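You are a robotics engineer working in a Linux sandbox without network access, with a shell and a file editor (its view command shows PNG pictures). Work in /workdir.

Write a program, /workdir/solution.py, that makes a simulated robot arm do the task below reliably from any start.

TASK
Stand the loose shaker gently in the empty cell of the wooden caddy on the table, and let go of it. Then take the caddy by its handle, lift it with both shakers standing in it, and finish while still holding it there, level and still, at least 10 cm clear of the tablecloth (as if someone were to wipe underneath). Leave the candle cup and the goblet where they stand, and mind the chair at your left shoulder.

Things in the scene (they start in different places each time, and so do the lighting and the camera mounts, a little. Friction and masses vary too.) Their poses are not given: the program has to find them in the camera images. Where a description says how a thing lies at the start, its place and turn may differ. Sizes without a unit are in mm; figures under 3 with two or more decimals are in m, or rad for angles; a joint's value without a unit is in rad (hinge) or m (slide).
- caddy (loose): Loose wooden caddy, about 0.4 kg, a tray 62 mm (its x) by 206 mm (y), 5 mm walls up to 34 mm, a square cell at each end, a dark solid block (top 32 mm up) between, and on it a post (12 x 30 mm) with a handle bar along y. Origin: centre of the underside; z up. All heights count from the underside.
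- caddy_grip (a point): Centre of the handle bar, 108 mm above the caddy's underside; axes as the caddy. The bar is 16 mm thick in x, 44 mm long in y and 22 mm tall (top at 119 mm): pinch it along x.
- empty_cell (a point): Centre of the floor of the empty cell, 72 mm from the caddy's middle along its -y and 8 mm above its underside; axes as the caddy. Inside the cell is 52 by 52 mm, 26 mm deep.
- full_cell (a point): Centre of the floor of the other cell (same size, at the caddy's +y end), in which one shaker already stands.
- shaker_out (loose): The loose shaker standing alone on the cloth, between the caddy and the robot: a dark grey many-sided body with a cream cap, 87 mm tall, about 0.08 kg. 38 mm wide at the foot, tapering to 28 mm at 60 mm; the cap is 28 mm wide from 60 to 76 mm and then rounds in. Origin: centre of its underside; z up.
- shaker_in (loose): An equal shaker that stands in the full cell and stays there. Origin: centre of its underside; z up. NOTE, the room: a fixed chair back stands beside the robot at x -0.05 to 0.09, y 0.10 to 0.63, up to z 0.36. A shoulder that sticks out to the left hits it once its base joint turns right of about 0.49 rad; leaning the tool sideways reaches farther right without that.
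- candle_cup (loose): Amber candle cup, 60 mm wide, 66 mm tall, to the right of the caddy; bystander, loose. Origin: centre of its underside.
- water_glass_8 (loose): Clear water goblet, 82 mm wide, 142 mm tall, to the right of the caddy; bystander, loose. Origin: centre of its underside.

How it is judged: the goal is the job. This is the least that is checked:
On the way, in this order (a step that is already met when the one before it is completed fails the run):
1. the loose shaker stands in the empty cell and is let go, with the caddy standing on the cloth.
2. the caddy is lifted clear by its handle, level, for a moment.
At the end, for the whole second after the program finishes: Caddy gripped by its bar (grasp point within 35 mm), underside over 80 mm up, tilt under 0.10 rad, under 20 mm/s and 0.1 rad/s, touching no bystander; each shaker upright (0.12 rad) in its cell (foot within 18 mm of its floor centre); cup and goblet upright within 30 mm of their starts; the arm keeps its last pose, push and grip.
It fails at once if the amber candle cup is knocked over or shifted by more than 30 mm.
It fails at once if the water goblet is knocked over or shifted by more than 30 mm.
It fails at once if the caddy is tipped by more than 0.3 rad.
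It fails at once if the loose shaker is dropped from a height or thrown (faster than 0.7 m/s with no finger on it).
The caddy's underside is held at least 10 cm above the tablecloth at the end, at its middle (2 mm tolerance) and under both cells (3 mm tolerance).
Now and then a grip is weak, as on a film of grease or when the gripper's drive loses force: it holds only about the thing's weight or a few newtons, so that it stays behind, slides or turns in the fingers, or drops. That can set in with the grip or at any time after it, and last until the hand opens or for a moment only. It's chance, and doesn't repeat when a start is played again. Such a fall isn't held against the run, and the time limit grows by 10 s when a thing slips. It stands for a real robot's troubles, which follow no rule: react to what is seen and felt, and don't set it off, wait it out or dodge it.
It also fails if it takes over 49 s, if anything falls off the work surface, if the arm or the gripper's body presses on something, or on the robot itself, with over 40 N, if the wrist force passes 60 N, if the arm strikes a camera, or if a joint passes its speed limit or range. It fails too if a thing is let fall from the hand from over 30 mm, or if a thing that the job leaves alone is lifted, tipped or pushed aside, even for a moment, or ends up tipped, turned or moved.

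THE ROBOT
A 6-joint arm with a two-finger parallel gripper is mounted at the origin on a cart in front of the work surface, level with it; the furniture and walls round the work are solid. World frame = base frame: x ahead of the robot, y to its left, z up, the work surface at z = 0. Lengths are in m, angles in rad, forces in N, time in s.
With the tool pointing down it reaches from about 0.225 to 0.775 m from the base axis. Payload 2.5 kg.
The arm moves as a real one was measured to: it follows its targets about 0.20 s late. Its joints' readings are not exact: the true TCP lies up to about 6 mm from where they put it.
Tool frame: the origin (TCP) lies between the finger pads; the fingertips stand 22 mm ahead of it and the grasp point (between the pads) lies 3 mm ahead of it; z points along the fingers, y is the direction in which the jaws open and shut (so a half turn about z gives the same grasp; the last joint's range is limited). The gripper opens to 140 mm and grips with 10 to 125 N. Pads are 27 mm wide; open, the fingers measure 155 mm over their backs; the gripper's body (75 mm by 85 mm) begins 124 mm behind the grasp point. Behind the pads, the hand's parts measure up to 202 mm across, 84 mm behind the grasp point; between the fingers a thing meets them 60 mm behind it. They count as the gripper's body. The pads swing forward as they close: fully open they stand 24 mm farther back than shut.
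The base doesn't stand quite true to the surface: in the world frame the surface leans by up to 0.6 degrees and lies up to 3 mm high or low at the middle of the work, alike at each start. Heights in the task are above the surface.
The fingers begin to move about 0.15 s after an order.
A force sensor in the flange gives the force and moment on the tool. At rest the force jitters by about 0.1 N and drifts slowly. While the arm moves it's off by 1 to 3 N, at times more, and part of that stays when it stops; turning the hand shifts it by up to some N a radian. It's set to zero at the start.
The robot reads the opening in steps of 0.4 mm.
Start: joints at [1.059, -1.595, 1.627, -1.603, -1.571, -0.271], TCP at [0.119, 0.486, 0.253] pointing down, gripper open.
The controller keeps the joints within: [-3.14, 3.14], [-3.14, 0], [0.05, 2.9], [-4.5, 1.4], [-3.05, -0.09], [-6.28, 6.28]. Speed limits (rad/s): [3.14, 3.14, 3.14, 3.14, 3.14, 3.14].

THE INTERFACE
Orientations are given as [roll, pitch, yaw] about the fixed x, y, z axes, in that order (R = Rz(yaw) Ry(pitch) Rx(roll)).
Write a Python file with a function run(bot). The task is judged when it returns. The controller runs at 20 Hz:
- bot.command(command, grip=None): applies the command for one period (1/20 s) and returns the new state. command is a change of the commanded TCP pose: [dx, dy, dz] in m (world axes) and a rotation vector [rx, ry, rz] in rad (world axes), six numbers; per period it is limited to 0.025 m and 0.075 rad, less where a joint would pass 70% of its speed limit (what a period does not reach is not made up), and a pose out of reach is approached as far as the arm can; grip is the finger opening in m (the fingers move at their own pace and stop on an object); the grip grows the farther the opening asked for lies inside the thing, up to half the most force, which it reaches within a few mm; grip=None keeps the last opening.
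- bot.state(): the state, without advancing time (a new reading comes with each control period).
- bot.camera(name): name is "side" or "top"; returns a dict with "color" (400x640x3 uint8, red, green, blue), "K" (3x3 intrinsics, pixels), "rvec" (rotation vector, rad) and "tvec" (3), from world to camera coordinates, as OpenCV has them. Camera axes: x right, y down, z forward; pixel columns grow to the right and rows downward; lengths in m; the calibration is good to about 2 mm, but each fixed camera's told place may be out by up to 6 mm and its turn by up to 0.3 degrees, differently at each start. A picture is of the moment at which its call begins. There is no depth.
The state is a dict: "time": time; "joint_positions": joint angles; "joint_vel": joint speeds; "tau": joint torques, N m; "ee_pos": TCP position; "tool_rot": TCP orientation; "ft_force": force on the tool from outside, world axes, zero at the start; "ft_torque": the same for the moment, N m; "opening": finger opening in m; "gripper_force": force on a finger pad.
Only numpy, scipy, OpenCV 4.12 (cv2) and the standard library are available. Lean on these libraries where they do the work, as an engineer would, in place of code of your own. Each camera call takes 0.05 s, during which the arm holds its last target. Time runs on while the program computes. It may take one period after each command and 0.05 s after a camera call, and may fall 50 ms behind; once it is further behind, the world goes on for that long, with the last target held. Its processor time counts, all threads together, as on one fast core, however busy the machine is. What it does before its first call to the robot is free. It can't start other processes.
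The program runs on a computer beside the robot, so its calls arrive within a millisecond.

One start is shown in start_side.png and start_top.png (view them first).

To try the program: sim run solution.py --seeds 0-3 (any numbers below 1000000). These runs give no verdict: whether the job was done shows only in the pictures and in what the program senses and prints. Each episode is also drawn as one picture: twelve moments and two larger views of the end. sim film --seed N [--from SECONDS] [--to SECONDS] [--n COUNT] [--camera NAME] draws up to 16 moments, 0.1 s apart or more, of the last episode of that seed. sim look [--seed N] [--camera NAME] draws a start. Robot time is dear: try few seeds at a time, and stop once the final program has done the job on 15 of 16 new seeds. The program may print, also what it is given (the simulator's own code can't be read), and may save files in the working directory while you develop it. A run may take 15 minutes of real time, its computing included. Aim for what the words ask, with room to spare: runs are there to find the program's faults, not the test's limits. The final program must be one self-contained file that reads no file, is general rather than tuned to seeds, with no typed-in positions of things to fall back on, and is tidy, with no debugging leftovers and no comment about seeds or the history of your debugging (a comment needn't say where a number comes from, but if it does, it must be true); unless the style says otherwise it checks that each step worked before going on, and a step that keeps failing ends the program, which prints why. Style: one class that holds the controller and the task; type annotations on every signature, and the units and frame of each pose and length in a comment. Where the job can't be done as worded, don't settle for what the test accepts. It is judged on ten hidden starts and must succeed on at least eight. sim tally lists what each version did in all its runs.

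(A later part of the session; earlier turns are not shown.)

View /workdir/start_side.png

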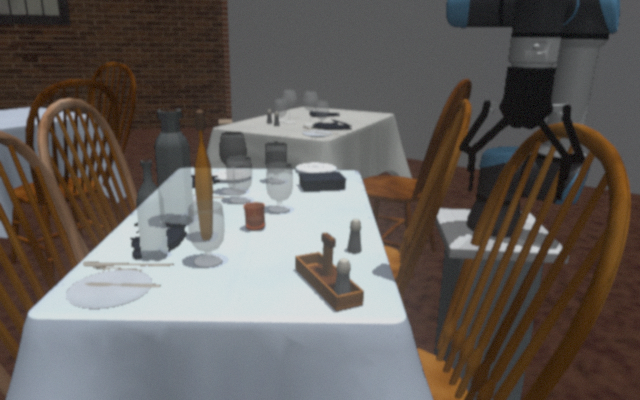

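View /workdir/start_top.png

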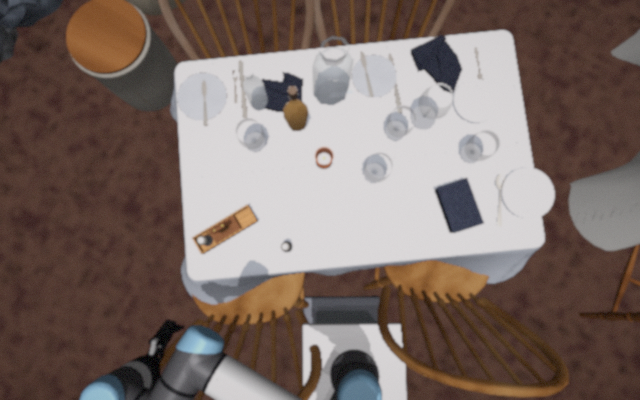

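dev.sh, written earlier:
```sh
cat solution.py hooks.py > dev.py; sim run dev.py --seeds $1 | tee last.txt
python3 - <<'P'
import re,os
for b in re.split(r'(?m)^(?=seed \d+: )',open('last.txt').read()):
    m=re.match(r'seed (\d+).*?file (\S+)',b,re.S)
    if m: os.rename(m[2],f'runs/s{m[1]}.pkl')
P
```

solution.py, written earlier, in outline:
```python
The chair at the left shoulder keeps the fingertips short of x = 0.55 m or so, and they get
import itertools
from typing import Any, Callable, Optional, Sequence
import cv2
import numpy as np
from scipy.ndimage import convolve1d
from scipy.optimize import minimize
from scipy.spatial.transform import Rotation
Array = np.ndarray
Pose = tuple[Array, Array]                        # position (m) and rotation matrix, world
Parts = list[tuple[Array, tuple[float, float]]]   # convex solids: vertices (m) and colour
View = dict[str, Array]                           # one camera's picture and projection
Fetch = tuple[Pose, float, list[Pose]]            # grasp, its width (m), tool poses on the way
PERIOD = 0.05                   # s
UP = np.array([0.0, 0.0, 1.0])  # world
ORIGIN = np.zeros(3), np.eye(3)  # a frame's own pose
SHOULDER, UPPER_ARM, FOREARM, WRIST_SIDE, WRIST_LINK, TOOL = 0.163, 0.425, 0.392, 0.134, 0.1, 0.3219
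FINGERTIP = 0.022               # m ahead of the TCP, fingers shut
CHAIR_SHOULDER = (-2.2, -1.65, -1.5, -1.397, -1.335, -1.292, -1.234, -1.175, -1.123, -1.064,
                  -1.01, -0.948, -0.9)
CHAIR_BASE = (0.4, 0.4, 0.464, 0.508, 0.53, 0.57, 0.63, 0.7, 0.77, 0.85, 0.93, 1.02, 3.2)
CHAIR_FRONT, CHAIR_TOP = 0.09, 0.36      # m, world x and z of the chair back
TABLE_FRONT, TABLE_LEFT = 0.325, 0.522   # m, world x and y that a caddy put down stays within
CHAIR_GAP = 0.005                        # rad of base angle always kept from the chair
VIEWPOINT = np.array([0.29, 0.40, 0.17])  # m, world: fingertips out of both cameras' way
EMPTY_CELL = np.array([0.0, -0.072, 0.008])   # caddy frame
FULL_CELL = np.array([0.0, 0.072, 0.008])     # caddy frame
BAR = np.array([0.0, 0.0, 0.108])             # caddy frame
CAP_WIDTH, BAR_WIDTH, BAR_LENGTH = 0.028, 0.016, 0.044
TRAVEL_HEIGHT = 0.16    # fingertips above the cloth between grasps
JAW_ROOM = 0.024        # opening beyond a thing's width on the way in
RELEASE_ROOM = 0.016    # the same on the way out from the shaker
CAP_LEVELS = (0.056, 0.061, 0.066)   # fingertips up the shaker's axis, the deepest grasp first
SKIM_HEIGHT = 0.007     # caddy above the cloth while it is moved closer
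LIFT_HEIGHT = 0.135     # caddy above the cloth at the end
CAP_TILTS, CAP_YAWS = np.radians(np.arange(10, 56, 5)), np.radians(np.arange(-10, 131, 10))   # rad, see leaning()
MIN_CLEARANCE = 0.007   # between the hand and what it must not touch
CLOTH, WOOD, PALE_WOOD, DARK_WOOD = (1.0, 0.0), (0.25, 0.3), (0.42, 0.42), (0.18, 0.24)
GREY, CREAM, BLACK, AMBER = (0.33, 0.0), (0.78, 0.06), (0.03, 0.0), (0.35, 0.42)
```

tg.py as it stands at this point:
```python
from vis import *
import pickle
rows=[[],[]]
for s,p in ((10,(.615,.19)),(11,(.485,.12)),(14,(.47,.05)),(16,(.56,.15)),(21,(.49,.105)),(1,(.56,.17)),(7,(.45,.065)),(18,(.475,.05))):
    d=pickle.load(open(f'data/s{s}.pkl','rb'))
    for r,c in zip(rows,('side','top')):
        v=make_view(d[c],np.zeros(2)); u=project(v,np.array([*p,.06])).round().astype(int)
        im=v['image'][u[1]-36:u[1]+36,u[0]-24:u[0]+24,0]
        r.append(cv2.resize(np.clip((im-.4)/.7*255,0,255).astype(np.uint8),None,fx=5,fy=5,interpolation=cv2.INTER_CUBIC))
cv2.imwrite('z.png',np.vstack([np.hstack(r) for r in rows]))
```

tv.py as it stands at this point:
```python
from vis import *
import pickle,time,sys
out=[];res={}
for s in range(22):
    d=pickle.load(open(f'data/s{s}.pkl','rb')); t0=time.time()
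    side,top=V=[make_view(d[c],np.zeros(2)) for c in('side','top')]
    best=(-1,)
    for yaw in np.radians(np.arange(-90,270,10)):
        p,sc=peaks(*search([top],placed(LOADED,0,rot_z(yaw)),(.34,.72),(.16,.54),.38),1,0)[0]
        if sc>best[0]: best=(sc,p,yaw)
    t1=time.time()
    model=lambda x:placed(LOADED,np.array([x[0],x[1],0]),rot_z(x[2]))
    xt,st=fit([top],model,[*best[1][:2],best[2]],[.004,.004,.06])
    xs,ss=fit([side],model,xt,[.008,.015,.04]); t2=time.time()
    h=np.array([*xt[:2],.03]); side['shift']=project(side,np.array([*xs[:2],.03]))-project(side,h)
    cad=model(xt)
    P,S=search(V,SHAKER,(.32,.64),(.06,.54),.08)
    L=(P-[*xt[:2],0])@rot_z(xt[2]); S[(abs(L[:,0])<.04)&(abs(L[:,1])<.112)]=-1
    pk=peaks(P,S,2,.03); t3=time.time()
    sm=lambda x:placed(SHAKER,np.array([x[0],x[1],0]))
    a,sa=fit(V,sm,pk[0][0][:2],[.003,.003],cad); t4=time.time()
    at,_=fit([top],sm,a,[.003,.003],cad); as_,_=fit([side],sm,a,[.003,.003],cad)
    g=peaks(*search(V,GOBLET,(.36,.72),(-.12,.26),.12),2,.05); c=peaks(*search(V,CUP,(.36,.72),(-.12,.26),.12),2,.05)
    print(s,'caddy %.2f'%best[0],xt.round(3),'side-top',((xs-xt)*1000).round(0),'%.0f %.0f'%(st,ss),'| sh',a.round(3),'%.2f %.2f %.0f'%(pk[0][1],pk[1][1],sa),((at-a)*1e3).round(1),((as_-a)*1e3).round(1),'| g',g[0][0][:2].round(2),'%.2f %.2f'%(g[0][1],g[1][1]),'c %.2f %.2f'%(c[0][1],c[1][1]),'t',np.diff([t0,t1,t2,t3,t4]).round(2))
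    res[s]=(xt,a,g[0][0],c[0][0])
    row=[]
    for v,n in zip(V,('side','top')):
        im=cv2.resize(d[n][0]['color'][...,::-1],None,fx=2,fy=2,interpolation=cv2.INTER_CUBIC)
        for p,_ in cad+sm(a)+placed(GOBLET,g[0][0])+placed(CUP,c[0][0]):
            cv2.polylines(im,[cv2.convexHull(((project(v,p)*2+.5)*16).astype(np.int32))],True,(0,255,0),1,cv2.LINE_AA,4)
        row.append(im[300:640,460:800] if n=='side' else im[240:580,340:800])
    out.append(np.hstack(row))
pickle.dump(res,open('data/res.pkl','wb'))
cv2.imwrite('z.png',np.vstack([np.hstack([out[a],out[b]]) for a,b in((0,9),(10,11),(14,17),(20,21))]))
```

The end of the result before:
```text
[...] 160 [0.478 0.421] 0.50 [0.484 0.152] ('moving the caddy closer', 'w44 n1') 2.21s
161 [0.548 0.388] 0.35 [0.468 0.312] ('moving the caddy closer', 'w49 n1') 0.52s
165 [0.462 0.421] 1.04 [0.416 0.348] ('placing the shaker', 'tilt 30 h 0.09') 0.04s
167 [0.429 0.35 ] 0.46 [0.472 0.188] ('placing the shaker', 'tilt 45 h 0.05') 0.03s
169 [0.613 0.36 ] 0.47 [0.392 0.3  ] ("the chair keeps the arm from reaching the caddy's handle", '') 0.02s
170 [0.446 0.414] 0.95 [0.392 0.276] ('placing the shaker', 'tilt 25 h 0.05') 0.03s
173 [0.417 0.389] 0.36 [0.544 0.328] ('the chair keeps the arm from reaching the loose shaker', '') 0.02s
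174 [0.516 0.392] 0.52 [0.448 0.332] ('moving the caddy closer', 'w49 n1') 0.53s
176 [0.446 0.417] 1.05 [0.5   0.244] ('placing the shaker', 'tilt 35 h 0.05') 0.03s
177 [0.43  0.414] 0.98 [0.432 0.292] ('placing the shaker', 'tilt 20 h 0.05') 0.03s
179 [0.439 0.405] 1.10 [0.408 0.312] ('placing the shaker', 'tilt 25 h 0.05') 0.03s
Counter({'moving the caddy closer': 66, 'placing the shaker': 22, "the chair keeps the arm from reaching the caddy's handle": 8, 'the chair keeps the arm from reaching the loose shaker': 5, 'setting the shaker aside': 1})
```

```bash
cd /workdir; bash dev.sh 8,18
```

```text
seed 8: ran (27.14 s, 1.34 s of it while the program computed)
  peaks (forces smoothed over 0.04 s; joint_speed as a share of its limit): {'wrist_N': 3.74, 'joint_speed': 0.48}
  printed:
        match_fingers [ 1.5505 -1.3719] 287
        match_fingers [0.0998 1.3634] 252
    2.15 calibrate ([array([ 1.5505, -1.3719]), array([0.0998, 1.3634])], array([0.3881, 0.296 , 0.1775]))
        fit_standing [0.4144 0.2553 0.0032] 820
        fit_standing [0.5183 0.132  0.0032] 442
    2.15 survey (array([0.4488, 0.3844, 0.0032]), 1.007, array([0.4144, 0.2553, 0.0032]))
    file runs/r12421631.pkl
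    5.35 pinch (False, 'w 28.0', 'got 23.5 62N', 'z', array([ 0.43, -0.25, -0.87]), 'F', array([2.5, 1. , 5.1]), 'gave', array([0., 0., 0.]))
    7.25 let_go 
    placing the shaker failed; looking again.
        fit_standing [0.415  0.2564 0.0032] 818
        fit_standing [0.519  0.1327 0.0032] 440
    7.80 survey (array([0.4489, 0.3841, 0.0032]), 1.008, array([0.415 , 0.2564, 0.0032]))
    11.20 pinch (False, 'w 28.0', 'got 23.5 62N', 'z', array([ 0.43, -0.25, -0.87]), 'F', array([2.2, 1.2, 4.9]), 'gave', array([-0.,  0., -0.]))
    13.10 let_go 
    placing the shaker failed; looking again.
        fit_standing [0.4155 0.2572 0.0029] 819
        fit_standing [0.52   0.1202 0.0029] 427
    13.65 survey (array([0.4489, 0.3838, 0.0029]), 1.007, array([0.4155, 0.2572, 0.0029]))
    17.08 pinch (False, 'w 28.0', 'got 23.5 63N', 'z', array([ 0.43, -0.25, -0.87]), 'F', array([3. , 0.9, 4.8]), 'gave', array([-0., -0.,  0.]))
    18.98 let_go 
    placing the shaker failed; looking again.
        fit_standing [0.4162 0.2573 0.0031] 812
        fit_standing [0.5206 0.1204 0.0031] 421
    19.53 survey (array([0.4489, 0.3841, 0.0031]), 1.007, array([0.4162, 0.2573, 0.0031]))
    23.09 pinch (False, 'w 28.0', 'got 23.5 63N', 'z', array([ 0.43, -0.25, -0.87]), 'F', array([1.8, 0.9, 5.5]), 'gave', array([0., 0., 0.]))
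    24.99 let_go 
    placing the shaker failed; looking again.
        fit_standing [0.4162 0.2582 0.003 ] 807
        fit_standing [0.5184 0.1317 0.003 ] 439
    25.54 survey (array([0.4489, 0.3843, 0.003 ]), 1.009, array([0.4162, 0.2582, 0.003 ]))
    25.54 end
    Stopped: placing the shaker keeps failing.
seed 18: ran (38.39 s, 1.24 s of it while the program computed)
  peaks (forces smoothed over 0.04 s; joint_speed as a share of its limit): {'wrist_N': 5.18, 'joint_speed': 0.51}
  printed:
        match_fingers [0.7135 3.1276] 302
        match_fingers [-1.9097  0.8146] 218
    2.15 calibrate ([array([0.7135, 3.1276]), array([-1.9097,  0.8146])], array([0.4281, 0.366 , 0.1775]))
        fit_standing [0.4305 0.2434 0.0029] 990
        fit_standing [0.4298 0.2409 0.0029] 599
    2.15 survey (array([0.5361, 0.3714, 0.0029]), 0.33, array([0.4305, 0.2434, 0.0029]))
    file runs/r13941928.pkl
    5.84 pinch (np.False_, 'w 49.0', 'got 45.0 59N', 'z', array([ 0.55, -0.16, -0.82]), 'F', array([ 0.9, -4.5,  4.6]), 'gave', array([0., 0., 0.]))
    7.74 let_go 
    moving the caddy closer failed; looking again.
        fit_standing [0.4304 0.243  0.0024] 991
    8.29 survey (array([0.5368, 0.3698, 0.0024]), 0.328, array([0.4304, 0.243 , 0.0024]))
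    11.68 pinch (True, 'w 49.0', 'got 45.4 58N', 'z', array([ 0.6 , -0.13, -0.79]), 'F', array([ 0.8, -4.3,  5.5]), 'gave', array([-0., -0.,  0.]))
    16.63 lower_to_touch (True, array([0.4133, 0.4054, 0.1132]))
    18.53 let_go 
        fit_standing [0.4303 0.2428 0.0019] 539
    18.98 survey (array([0.4152, 0.4024, 0.0019]), 0.26, array([0.4303, 0.2428, 0.0019]))
    22.37 pinch (False, 'w 28.0', 'got 23.9 62N', 'z', array([ 0.56, -0.1 , -0.82]), 'F', array([ 1.3, -3.2,  3. ]), 'gave', array([-0., -0.,  0.]))
    24.32 let_go 
    placing the shaker failed; looking again.
        fit_standing [0.4304 0.2443 0.0022] 535
    24.87 survey (array([0.4153, 0.4024, 0.0022]), 0.264, array([0.4304, 0.2443, 0.0022]))
    28.27 pinch (False, 'w 28.0', 'got 23.5 62N', 'z', array([ 0.56, -0.1 , -0.82]), 'F', array([ 1.7, -2.7,  2.9]), 'gave', array([0., 0., 0.]))
    30.22 let_go 
    placing the shaker failed; looking again.
        fit_standing [0.4304 0.2458 0.0022] 537
    30.77 survey (array([0.4153, 0.4024, 0.0022]), 0.264, array([0.4304, 0.2458, 0.0022]))
    34.20 pinch (False, 'w 28.0', 'got 27.5 8N', 'z', array([ 0.56, -0.1 , -0.82]), 'F', array([ 1.7, -2.8,  0.9]), 'gave', array([0., 0., 0.]))
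    36.15 let_go 
    placing the shaker failed; looking again.
        fit_standing [0.4306 0.2467 0.0021] 540
    36.70 survey (array([0.4151, 0.4023, 0.0021]), 0.26, array([0.4306, 0.2467, 0.0021]))
    36.70 end
    Stopped: placing the shaker keeps failing.
seed 8 drawn, picture: /workdir/pics/film_31_8.png
seed 18 drawn, picture: /workdir/pics/film_31_18.png
2 run
```

```bash
cd /workdir; cat > pl.py <<'E'
import pickle,sys,numpy as np
np.set_printoptions(precision=1,suppress=True,linewidth=200,floatmode='fixed')
log,_=pickle.load(open(f'runs/s{sys.argv[1]}.pkl','rb'))
a,b=float(sys.argv[2]),float(sys.argv[3]);k=int(sys.argv[4]) if len(sys.argv)>4 else 1
for tag,t,p,e,j,o,g,f,m in [l for l in log if a<=l[1]<=b][::k]:
    print('%.2f %-6s'%(t,tag[:6]),np.array(e)*1e3,'dz %.1f jaw %.1f %.1f %.0fN'%((p[2]-e[2])*1e3,j*1e3,o*1e3,g),np.array(f))
E
python3 pl.py 18 10.8 13.2; echo; python3 pl.py 18 13.3 15.2 3; echo;python3 pl.py 18 15.3 17.3; echo; python3 pl.py 18 21.6 22.9;echo; python3 pl.py 18 33.5 34.6
```

View /workdir/pics/film_31_18.png

```text
10.83 pinch  [535.2 370.1 112.4] dz -0.0 jaw 57.4 63.3 0N [ 3.1 -1.7  0.6]
10.88 pinch  [535.2 370.1 112.4] dz -0.0 jaw 56.2 60.1 0N [ 2.7 -1.8  0.7]
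10.93 pinch  [535.2 370.1 112.4] dz -0.0 jaw 55.0 58.5 0N [ 2.7 -1.6  0.8]
10.98 pinch  [535.2 370.1 112.4] dz 0.0 jaw 53.8 57.3 0N [ 2.6 -2.0  0.6]
11.03 pinch  [535.2 370.1 112.4] dz -0.0 jaw 52.6 56.1 0N [ 2.8 -1.9  0.9]
11.08 pinch  [535.2 370.1 112.4] dz -0.0 jaw 51.4 54.9 0N [ 2.9 -1.9  0.9]
11.13 pinch  [535.2 370.2 112.4] dz 0.0 jaw 50.2 53.7 0N [ 2.2 -1.3  0.3]
11.18 pinch  [535.2 370.2 112.3] dz 0.1 jaw 49.0 52.5 0N [ 2.4 -1.8  0.2]
11.23 pinch  [535.1 370.2 112.3] dz 0.1 jaw 47.8 51.3 0N [ 2.3 -1.9  0.3]
11.28 pinch  [535.1 370.2 112.3] dz 0.1 jaw 46.6 50.1 1N [ 3.0 -1.9  0.3]
11.33 pinch  [535.2 370.1 112.4] dz 0.0 jaw 45.4 49.4 6N [ 2.0 -2.7  1.0]
11.38 pinch  [535.3 370.1 112.5] dz -0.1 jaw 44.2 48.6 14N [ 1.9 -3.0  1.8]
11.43 pinch  [535.3 370.1 112.6] dz -0.2 jaw 43.0 47.4 23N [ 2.0 -3.5  2.0]
11.48 pinch  [535.4 370.2 112.7] dz -0.3 jaw 37.0 46.6 34N [ 1.3 -3.7  3.9]
11.53 pinch  [535.4 370.2 112.8] dz -0.4 jaw 37.0 46.2 45N [ 0.9 -4.0  4.3]
11.58 pinch  [535.4 370.3 113.0] dz -0.5 jaw 37.0 45.4 57N [ 0.5 -4.0  5.4]
11.63 pinch  [535.4 370.3 113.0] dz -0.6 jaw 37.0 45.4 58N [ 0.5 -4.2  5.8]
11.68 pinch  [535.4 370.3 113.0] dz -0.6 jaw 37.0 45.4 58N [ 0.8 -4.3  5.5]
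11.73        [535.4 370.3 113.0] dz -0.4 jaw 37.0 45.4 58N [ 0.6 -4.1  5.6]
11.78        [535.4 370.3 113.0] dz 0.1 jaw 37.0 45.4 58N [ 0.6 -4.2  5.1]
11.83        [535.4 370.3 113.0] dz 0.9 jaw 37.0 45.4 58N [ 0.8 -3.5  4.7]
11.88        [535.3 370.3 113.1] dz 2.1 jaw 37.0 45.4 58N [ 0.9 -3.1  3.0]
11.93        [535.2 370.4 113.4] dz 3.3 jaw 37.0 45.0 58N [ 1.7 -1.9  0.4]
11.98        [535.1 370.3 113.8] dz 4.1 jaw 37.0 45.0 58N [ 2.4 -3.0 -1.7]
12.03        [535.0 370.1 114.3] dz 4.5 jaw 37.0 45.0 58N [ 2.5 -3.3 -4.4]
12.08        [534.9 370.0 115.0] dz 4.2 jaw 37.0 45.0 58N [ 2.3 -3.1 -3.8]
12.13        [534.9 370.0 116.0] dz 3.4 jaw 37.0 45.0 58N [ 2.9 -3.2 -3.6]
12.18        [534.9 370.0 116.8] dz 2.6 jaw 37.0 45.0 58N [ 2.6 -2.9 -4.0]
12.23        [534.9 370.1 117.5] dz 1.9 jaw 37.0 45.0 58N [ 3.1 -3.6 -4.0]
12.28        [534.9 370.1 117.9] dz 1.5 jaw 37.0 45.0 58N [ 3.0 -3.0 -4.1]
12.33        [534.9 370.1 118.2] dz 1.2 jaw 37.0 45.0 58N [ 2.5 -2.6 -3.6]
12.38        [534.9 370.0 118.4] dz 1.0 jaw 37.0 45.0 58N [ 2.8 -2.8 -3.7]
12.43        [534.9 370.1 118.5] dz 0.9 jaw 37.0 45.0 58N [ 2.7 -2.6 -3.8]
12.48        [534.8 370.1 118.6] dz 0.8 jaw 37.0 45.0 58N [ 2.4 -2.8 -3.4]
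12.53        [534.7 370.1 118.6] dz 0.8 jaw 37.0 45.0 58N [ 3.1 -2.6 -3.9]
12.58        [534.2 370.2 118.6] dz 0.8 jaw 37.0 45.0 58N [ 3.0 -3.0 -4.2]
12.63        [533.2 370.5 118.6] dz 0.8 jaw 37.0 45.0 58N [ 3.4 -2.8 -4.6]
12.68        [531.5 371.0 118.6] dz 0.8 jaw 37.0 45.0 58N [ 2.9 -3.1 -4.2]
12.73        [529.4 371.6 118.6] dz 0.8 jaw 37.0 45.0 58N [ 3.0 -3.3 -3.6]
12.78        [526.8 372.3 118.6] dz 0.8 jaw 37.0 45.0 58N [ 2.7 -3.5 -3.8]
12.83        [524.0 373.2 118.6] dz 0.8 jaw 37.0 45.0 58N [ 3.9 -3.3 -3.7]
12.88        [521.0 374.1 118.7] dz 0.8 jaw 37.0 45.0 58N [ 4.4 -4.2 -3.8]
12.93        [517.9 375.0 118.7] dz 0.8 jaw 37.0 45.0 58N [ 2.8 -2.8 -3.5]
12.98        [514.7 375.9 118.7] dz 0.7 jaw 37.0 45.0 58N [ 3.0 -3.0 -3.0]
13.03        [511.5 376.9 118.7] dz 0.8 jaw 37.0 45.0 58N [ 3.0 -3.4 -3.6]
13.08        [508.3 377.8 118.7] dz 0.7 jaw 37.0 45.0 58N [ 2.9 -3.0 -2.9]
13.13        [505.0 378.8 118.7] dz 0.8 jaw 37.0 45.0 58N [ 2.7 -2.8 -3.8]
13.18        [501.7 379.7 118.7] dz 0.7 jaw 37.0 45.0 58N [ 3.0 -4.3 -3.6]

13.33        [491.9 382.6 118.7] dz 0.7 jaw 37.0 45.0 58N [ 2.8 -2.7 -3.7]
13.48        [482.0 385.4 118.7] dz 0.7 jaw 37.0 45.0 58N [ 3.2 -2.3 -2.6]
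13.63        [472.2 388.3 118.7] dz 0.7 jaw 37.0 45.0 58N [ 2.4 -3.0 -3.7]
13.78        [462.3 391.1 118.7] dz 0.7 jaw 37.0 45.0 58N [ 2.9 -3.2 -3.6]
13.93        [452.4 394.0 118.7] dz 0.7 jaw 37.0 45.0 58N [ 3.3 -2.5 -3.4]
14.08        [442.6 396.9 118.7] dz 0.7 jaw 37.0 45.0 58N [ 2.9 -4.4 -2.7]
14.23        [432.7 399.7 118.7] dz 0.7 jaw 37.0 45.0 58N [ 3.0 -3.7 -3.6]
14.38        [423.0 402.5 118.7] dz 0.7 jaw 37.0 45.0 58N [ 2.9 -2.9 -3.5]
14.53        [416.3 404.5 118.8] dz 0.6 jaw 37.0 45.0 58N [ 2.8 -3.1 -3.8]
14.68        [414.0 405.1 118.8] dz 0.6 jaw 37.0 45.0 58N [ 2.9 -2.8 -3.9]
14.83        [413.4 405.3 118.8] dz 0.6 jaw 37.0 45.0 58N [ 2.6 -3.2 -3.9]
14.98        [413.2 405.3 118.8] dz 0.6 jaw 37.0 45.0 58N [ 2.6 -3.1 -3.8]
15.13        [413.2 405.3 118.8] dz 0.6 jaw 37.0 45.0 58N [ 2.6 -3.0 -3.7]

15.33 lower_ [413.2 405.3 118.8] dz 0.6 jaw 37.0 45.0 58N [ 2.1 -3.1 -3.5]
15.38 lower_ [413.2 405.3 118.8] dz 0.6 jaw 37.0 45.0 58N [ 2.4 -3.4 -3.8]
15.43 lower_ [413.2 405.3 118.8] dz 0.6 jaw 37.0 45.0 58N [ 2.6 -2.7 -3.6]
15.48 lower_ [413.2 405.3 118.8] dz 0.5 jaw 37.0 45.0 58N [ 2.3 -2.9 -3.6]
15.53 lower_ [413.2 405.3 118.8] dz 0.3 jaw 37.0 45.0 58N [ 2.2 -3.4 -3.6]
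15.58 lower_ [413.2 405.3 118.7] dz 0.0 jaw 37.0 45.0 58N [ 2.3 -3.0 -3.7]
15.63 lower_ [413.2 405.3 118.6] dz -0.2 jaw 37.0 45.0 58N [ 2.6 -2.7 -3.8]
15.68 lower_ [413.2 405.3 118.4] dz -0.4 jaw 37.0 45.0 58N [ 2.5 -2.8 -3.5]
15.73 lower_ [413.2 405.3 118.2] dz -0.5 jaw 37.0 45.0 58N [ 2.5 -2.6 -3.3]
15.78 lower_ [413.2 405.3 117.9] dz -0.6 jaw 37.0 45.0 58N [ 2.3 -2.6 -3.8]
15.83 lower_ [413.2 405.3 117.6] dz -0.6 jaw 37.0 45.0 58N [ 2.6 -2.9 -3.0]
15.88 lower_ [413.2 405.3 117.3] dz -0.7 jaw 37.0 45.0 58N [ 2.2 -3.1 -3.2]
15.93 lower_ [413.2 405.3 117.0] dz -0.7 jaw 37.0 45.0 58N [ 2.4 -2.6 -3.2]
15.98 lower_ [413.2 405.3 116.7] dz -0.7 jaw 37.0 45.0 58N [ 2.8 -3.1 -3.1]
16.03 lower_ [413.2 405.3 116.3] dz -0.7 jaw 37.0 45.0 58N [ 2.7 -2.6 -3.0]
16.08 lower_ [413.2 405.3 116.0] dz -0.7 jaw 37.0 45.0 58N [ 3.2 -2.6 -2.9]
16.13 lower_ [413.2 405.3 115.7] dz -0.7 jaw 37.0 45.0 58N [ 3.3 -2.4 -3.1]
16.18 lower_ [413.2 405.3 115.3] dz -0.7 jaw 37.0 45.0 58N [ 3.4 -2.3 -3.2]
16.23 lower_ [413.2 405.3 115.0] dz -0.7 jaw 37.0 45.0 58N [ 3.3 -2.3 -3.1]
16.28 lower_ [413.2 405.3 114.6] dz -0.7 jaw 37.0 45.0 58N [ 3.2 -2.4 -3.0]
16.33 lower_ [413.2 405.3 114.3] dz -0.7 jaw 37.0 45.0 58N [ 3.1 -2.7 -3.0]
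16.38 lower_ [413.2 405.3 114.0] dz -0.7 jaw 37.0 45.0 58N [ 2.5 -3.2 -3.0]
16.43 lower_ [413.2 405.3 113.6] dz -0.7 jaw 37.0 45.0 58N [ 2.0 -3.0 -2.8]
16.48 lower_ [413.2 405.3 113.4] dz -0.8 jaw 37.0 45.0 59N [ 2.4 -3.6 -1.5]
16.53 lower_ [413.3 405.4 113.2] dz -1.0 jaw 37.0 45.0 59N [ 2.4 -3.5 -0.2]
16.58 lower_ [413.4 405.4 113.0] dz -0.3 jaw 37.0 45.0 59N [ 2.1 -4.3  1.2]
16.63 lower_ [413.5 405.4 112.9] dz 0.3 jaw 37.0 45.0 60N [ 2.0 -4.3  2.3]
16.68 let_go [413.5 405.4 112.9] dz 0.3 jaw 43.0 45.0 60N [ 2.2 -4.4  1.9]
16.73 let_go [413.4 405.4 112.9] dz 0.3 jaw 45.0 45.0 59N [ 2.5 -4.3  1.4]
16.78 let_go [413.4 405.4 113.0] dz 0.2 jaw 47.0 45.0 59N [ 2.6 -3.6  0.6]
16.83 let_go [413.3 405.4 113.0] dz 0.2 jaw 50.0 45.0 59N [ 2.7 -3.7  0.5]
16.88 let_go [413.3 405.4 113.0] dz 0.2 jaw 73.0 45.4 52N [ 3.4 -3.4 -0.1]
16.93 let_go [413.2 405.4 113.0] dz 0.2 jaw 73.0 47.0 24N [ 2.5 -3.4 -0.2]
16.98 let_go [413.3 405.3 113.0] dz 0.2 jaw 73.0 49.8 0N [ 1.8 -3.8  0.7]
17.03 let_go [413.3 405.3 113.1] dz 0.1 jaw 73.0 60.1 0N [ 2.4 -3.1  1.4]
17.08 let_go [413.3 405.3 113.2] dz 0.0 jaw 73.0 71.6 0N [ 2.5 -3.4  1.3]
17.13 let_go [413.3 405.3 113.2] dz 0.4 jaw 73.0 72.8 0N [ 2.8 -3.0  1.4]
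17.18 let_go [413.3 405.4 113.2] dz 1.7 jaw 73.0 72.8 0N [ 2.7 -3.0  1.4]
17.23 let_go [413.1 405.4 113.4] dz 4.2 jaw 73.0 73.2 0N [ 3.0 -2.9  1.0]
17.28 let_go [412.6 405.5 114.0] dz 7.1 jaw 73.0 73.2 0N [ 2.7 -3.1  0.7]

21.62 pinch  [418.1 245.0  75.6] dz -0.0 jaw 34.0 37.8 0N [ 1.9 -2.9  0.4]
21.67 pinch  [418.1 245.0  75.6] dz -0.0 jaw 32.8 36.6 0N [ 2.1 -3.0  0.1]
21.72 pinch  [418.1 245.0  75.6] dz -0.0 jaw 31.6 35.4 0N [ 2.0 -3.0  0.3]
21.77 pinch  [418.1 245.0  75.6] dz -0.0 jaw 30.4 34.2 0N [ 2.0 -2.8  0.3]
21.82 pinch  [418.1 245.0  75.6] dz 0.0 jaw 29.2 33.0 0N [ 2.1 -3.4  0.4]
21.87 pinch  [418.1 245.0  75.6] dz 0.0 jaw 28.0 31.4 0N [ 2.0 -3.0  0.4]
21.92 pinch  [418.1 245.0  75.6] dz 0.0 jaw 26.8 30.2 0N [ 2.0 -3.2  0.5]
21.97 pinch  [418.1 244.9  75.6] dz 0.0 jaw 25.6 29.1 0N [ 2.0 -2.8 -0.1]
22.02 pinch  [418.1 245.0  75.6] dz -0.0 jaw 24.4 28.3 2N [ 2.1 -3.3  0.5]
22.07 pinch  [418.1 245.0  75.7] dz -0.1 jaw 23.2 27.1 11N [ 1.8 -2.9  1.0]
22.12 pinch  [418.2 245.0  75.8] dz -0.2 jaw 22.0 26.3 21N [ 1.5 -3.2  1.4]
22.17 pinch  [418.2 245.0  75.8] dz -0.2 jaw 16.0 25.5 32N [ 2.1 -3.0  1.9]
22.22 pinch  [418.3 245.0  75.9] dz -0.3 jaw 16.0 24.7 44N [ 1.4 -3.1  2.7]
22.27 pinch  [418.3 245.0  75.9] dz -0.3 jaw 16.0 24.3 56N [ 1.5 -3.1  2.8]
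22.32 pinch  [418.3 245.0  75.9] dz -0.3 jaw 16.0 23.9 62N [ 1.5 -3.1  3.3]
22.37 pinch  [418.3 245.0  76.0] dz -0.4 jaw 16.0 23.9 62N [ 1.3 -3.2  3.0]
22.42 let_go [418.3 245.0  76.0] dz -0.4 jaw 21.9 23.9 62N [ 1.7 -2.9  3.2]
22.47 let_go [418.3 245.0  76.0] dz -0.3 jaw 23.9 23.9 62N [ 1.3 -3.3  3.3]
22.52 let_go [418.3 245.0  76.0] dz -0.3 jaw 25.9 23.9 62N [ 1.3 -3.0  3.4]
22.57 let_go [418.3 245.0  76.0] dz -0.3 jaw 28.9 23.9 62N [ 1.6 -3.2  3.1]
22.62 let_go [418.3 245.0  75.9] dz -0.3 jaw 44.0 24.3 52N [ 2.0 -3.3  2.3]
22.67 let_go [418.2 245.0  75.8] dz -0.2 jaw 44.0 25.9 26N [ 2.6 -3.3  0.7]
22.72 let_go [418.1 245.0  75.6] dz -0.0 jaw 44.0 28.7 0N [ 2.5 -3.4 -0.3]
22.77 let_go [418.1 245.0  75.6] dz -0.0 jaw 44.0 39.0 0N [ 2.2 -3.2 -0.1]
22.82 let_go [418.1 245.0  75.6] dz 0.0 jaw 44.0 43.8 0N [ 2.2 -2.9 -0.5]
22.87 let_go [418.1 245.0  75.6] dz 0.5 jaw 44.0 44.2 0N [ 2.4 -3.0 -0.4]

33.50 pinch  [418.2 247.9  75.9] dz -0.0 jaw 32.8 36.6 0N [ 1.9 -2.7  0.7]
33.55 pinch  [418.2 247.9  75.9] dz -0.0 jaw 31.6 35.4 0N [ 1.6 -2.9  0.9]
33.60 pinch  [418.2 247.9  75.9] dz -0.0 jaw 30.4 34.2 0N [ 1.7 -2.8  0.6]
33.65 pinch  [418.2 247.9  75.9] dz -0.0 jaw 29.2 33.0 0N [ 1.8 -2.6  0.8]
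33.70 pinch  [418.2 247.9  75.9] dz 0.0 jaw 28.0 31.4 0N [ 1.9 -2.8  0.8]
33.75 pinch  [418.2 247.9  75.9] dz 0.0 jaw 26.8 30.2 0N [ 1.5 -3.1  0.5]
33.80 pinch  [418.2 247.9  75.9] dz 0.0 jaw 25.6 29.1 0N [ 1.7 -3.0  0.3]
33.85 pinch  [418.2 247.9  75.9] dz -0.0 jaw 24.4 28.3 2N [ 1.5 -2.8  1.0]
33.90 pinch  [418.2 247.9  75.9] dz -0.1 jaw 23.2 27.1 11N [ 1.3 -2.9  1.4]
33.95 pinch  [418.2 247.9  76.0] dz -0.1 jaw 22.0 26.3 21N [ 1.0 -2.8  2.2]
34.00 pinch  [418.3 248.0  76.1] dz -0.2 jaw 16.0 25.5 32N [ 0.7 -2.6  2.7]
34.05 pinch  [418.3 248.0  76.1] dz -0.2 jaw 16.0 24.7 44N [ 0.6 -2.8  3.1]
34.10 pinch  [418.3 248.0  76.2] dz -0.3 jaw 16.0 24.3 55N [ 1.2 -2.9  3.1]
34.15 pinch  [418.3 248.0  76.2] dz -0.3 jaw 16.0 24.7 49N [ 1.7 -2.5  2.1]
34.20 pinch  [418.2 248.0  76.0] dz -0.1 jaw 16.0 27.5 8N [ 1.7 -2.8  0.9]
34.25 let_go [418.2 247.9  75.9] dz -0.0 jaw 25.5 27.9 3N [ 1.7 -2.8  1.3]
34.30 let_go [418.2 247.9  75.9] dz -0.0 jaw 27.5 28.3 3N [ 1.6 -3.4  1.3]
34.35 let_go [418.2 247.9  75.9] dz -0.0 jaw 29.5 28.3 3N [ 1.6 -3.0  1.3]
34.40 let_go [418.3 247.9  76.1] dz -0.2 jaw 32.5 25.5 33N [ 2.1 -3.3  1.7]
34.45 let_go [418.2 247.9  75.9] dz -0.0 jaw 44.0 27.5 8N [ 1.9 -3.4  1.0]
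34.50 let_go [418.2 247.9  75.9] dz -0.0 jaw 44.0 29.5 0N [ 1.7 -3.6  1.0]
34.55 let_go [418.2 247.9  75.9] dz -0.0 jaw 44.0 32.2 0N [ 2.2 -3.2  0.8]
34.60 let_go [418.2 247.9  75.9] dz -0.0 jaw 44.0 41.8 0N [ 1.6 -3.1  1.1]
```

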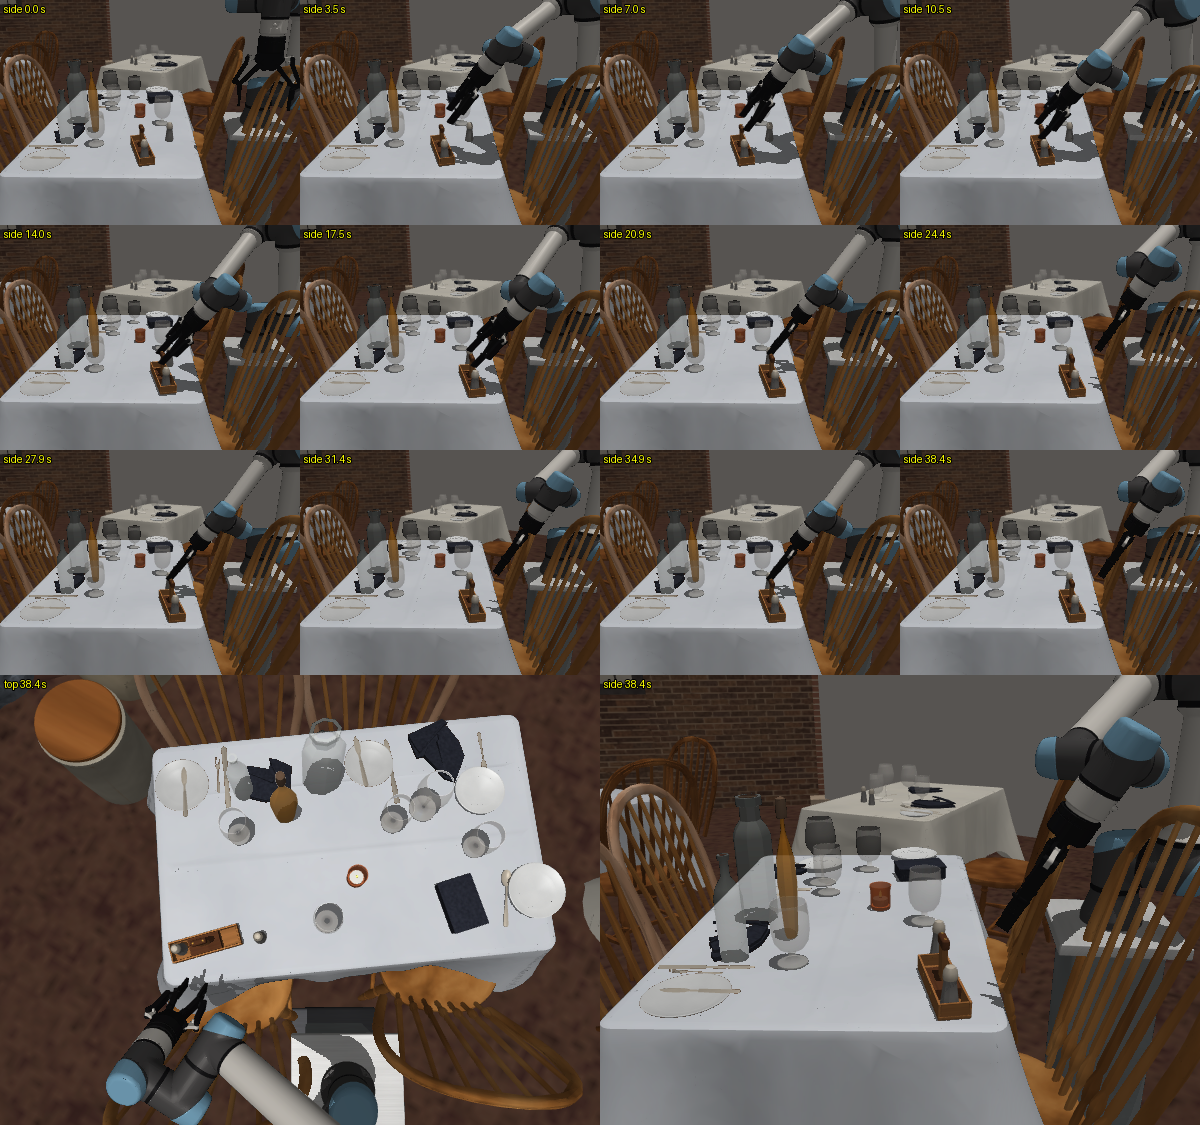

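```bash
cd /workdir; cat > ts.py <<'E'
from solution import *
import pickle
np.set_printoptions(precision=2,suppress=True,linewidth=200)
for s in range(22):
    d=pickle.load(open(f'data/s{s}.pkl','rb')); xt,a,_,_=pickle.load(open('data/res.pkl','rb'))[s]
    V=side,top=[make_view(d[c][0],np.zeros(2)) for c in('side','top')]
    model=lambda x:placed(CADDY,np.array([x[0],x[1],0]),turn('z',x[2]))
    xs,_=fit([side],model,xt,[.008,.015,.04],[])
    side['shift']=project(side,np.r_[xs[:2],.03])-project(side,np.r_[xt[:2],.03])
    c=find_caddy(V,np.radians(np.arange(0,360,15))); cad=placed(CADDY,*c)
    P,S=search(V,SHAKER,grid((0.35, 0.62), (0.1, 0.52), 0.08),.08); S[near_tray(c,P,.01)]=-1
    o=''
    for p in peaks(P,S,3,0):
        f,sc=fit_standing(V,p,cad); sh=placed(SHAKER,f); m=matcher(top,corners(sh))
        lo,sz=window(top,corners(sh),2); err=np.abs(cut(top,lo,sz)-render(top,sh+cad,lo,sz)).mean((0,1))
        o+=' | %s %.2f %4.0f top %3.0f e%s'%('T' if np.linalg.norm(f[:2]-a)<.01 else 'f',S[np.linalg.norm(P-p,axis=1).argmin()],sc,m(sh+cad)-m(cad),err)
    r=[]
    for cell in (FULL_CELL,EMPTY_CELL):
        p=c[0]+c[1]@cell; f,sc=fit_standing(V,p,cad[:-2] if cell is FULL_CELL else cad); f2,sc2=fit_standing(V[1:],p,cad[:-2]); r+=['%4.0f/%4.0f(%.0f)'%(sc,sc2,1e3*np.linalg.norm(f-p))]
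    print(s,'z%.1f'%(c[0][2]*1e3),*r,o)
E
python3 ts.py
```

```text
0 z-1.4 1090/ 292(3) -157/-143(61)  | T 0.90 1119 top 322 e[0.06 0.01] | f 0.38  437 top 161 e[0.19 0.09] | T 0.37  516 top 319 e[0.06 0.01]
1 z-0.9  789/ 289(1) -374/-160(5)  | T 0.87  966 top 303 e[0.06 0.02] | T 0.39  612 top 299 e[0.07 0.01] | T 0.37  893 top 284 e[0.07 0.02]
2 z-1.1 1006/ 274(4)  -99/ -76(62)  | T 0.78  873 top 279 e[0.07 0.01] | T 0.50  782 top 281 e[0.07 0.01] | T 0.35  825 top 272 e[0.08 0.01]
3 z-0.5  872/ 286(2) -464/-192(7)  | T 0.91 1046 top 315 e[0.04 0.01] | f 0.38  249 top  34 e[0.17 0.05] | f 0.37  209 top  47 e[0.15 0.06]
4 z-0.4  784/ 338(1) -371/-140(15)  | T 0.91 1008 top 298 e[0.05 0.01] | f 0.39  426 top  66 e[0.17 0.05] | T 0.37  538 top 268 e[0.07 0.01]
5 z-1.3  647/ 276(2)   19/-221(73)  | T 0.88  950 top 298 e[0.04 0.01] | T 0.37  529 top 271 e[0.07 0.01] | T 0.36  867 top 293 e[0.05 0.01]
6 z-0.0  824/ 281(4) -236/-143(24)  | T 0.86  874 top 254 e[0.06 0.01] | T 0.41  827 top 258 e[0.06 0.01] | f 0.33   -5 top  -4 e[0.17 0.02]
7 z-0.6  958/ 325(4) -276/-181(5)  | T 0.86  935 top 305 e[0.04 0.01] | T 0.34  541 top 249 e[0.09 0.01] | f 0.32  185 top  65 e[0.14 0.03]
8 z-0.2  742/ 301(3)  205/-184(201)  | T 0.75  852 top 311 e[0.04 0.01] | f 0.40  304 top  85 e[0.18 0.07] | f 0.38  442 top  62 e[0.14 0.04]
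9 z-0.8  790/ 300(5)    0/-214(96)  | T 0.72  629 top 284 e[0.06 0.01] | f 0.46  476 top  77 e[0.15 0.05] | f 0.38  357 top  82 e[0.2  0.07]
10 z-0.5  625/ 250(2) -275/-129(6)  | T 0.88  954 top 304 e[0.06 0.01] | T 0.43  887 top 290 e[0.06 0.02] | f 0.42  487 top 145 e[0.13 0.05]
11 z-0.2  895/ 309(6)    0/-154(96)  | T 0.54  521 top 279 e[0.08 0.01] | f 0.40  272 top  67 e[0.14 0.02] | f 0.31  298 top 141 e[0.11 0.02]
12 z-0.3  939/ 301(3) -304/-168(18)  | T 0.82  892 top 296 e[0.05 0.01] | f 0.42  427 top 135 e[0.15 0.06] | f 0.33  400 top 105 e[0.17 0.06]
13 z0.0  693/ 244(5)    0/-190(87)  | T 0.89  942 top 304 e[0.06 0.01] | f 0.39  -49 top   6 e[0.19 0.02] | T 0.36  878 top 296 e[0.06 0.01]
14 z-0.3  897/ 287(3)    0/-162(89)  | T 0.79  533 top 319 e[0.06 0.01] | f 0.46  195 top  50 e[0.17 0.02] | f 0.40 -429 top -122 e[0.1  0.07]
15 z-0.3  819/ 311(1)  103/-160(204)  | T 0.89  973 top 283 e[0.07 0.01] | T 0.38  906 top 276 e[0.07 0.01] | f 0.37  387 top -18 e[0.18 0.02]
16 z0.1 1067/ 340(3) -301/-184(4)  | T 0.90 1039 top 309 e[0.04 0.01] | f 0.38  378 top -12 e[0.17 0.02] | T 0.35  984 top 310 e[0.05 0.01]
17 z-0.4  877/ 277(1) -477/-176(3)  | T 0.81  515 top 304 e[0.05 0.01] | f 0.41  468 top  85 e[0.16 0.05] | f 0.37  132 top  -1 e[0.17 0.02]
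18 z-0.5  820/ 277(2) -281/-194(25)  | T 0.90  993 top 312 e[0.05 0.01] | f 0.34  203 top  71 e[0.16 0.02] | T 0.31  652 top 308 e[0.06 0.01]
19 z-0.4  777/ 241(3)    0/-196(104)  | T 0.92 1069 top 308 e[0.06 0.01] | T 0.36  985 top 300 e[0.06 0.01] | f 0.35  388 top  48 e[0.16 0.05]
20 z-0.2  892/ 364(4) -149/  -9(8)  | T 0.57  837 top 255 e[0.13 0.02] | f 0.38  -70 top   2 e[0.16 0.02] | f 0.36 -274 top -38 e[0.12 0.05]
21 z-0.2  631/ 248(5)    0/-150(96)  | T 0.81  860 top 264 e[0.08 0.01] | T 0.60  790 top 229 e[0.09 0.02] | f 0.35  220 top 103 e[0.12 0.03]
```

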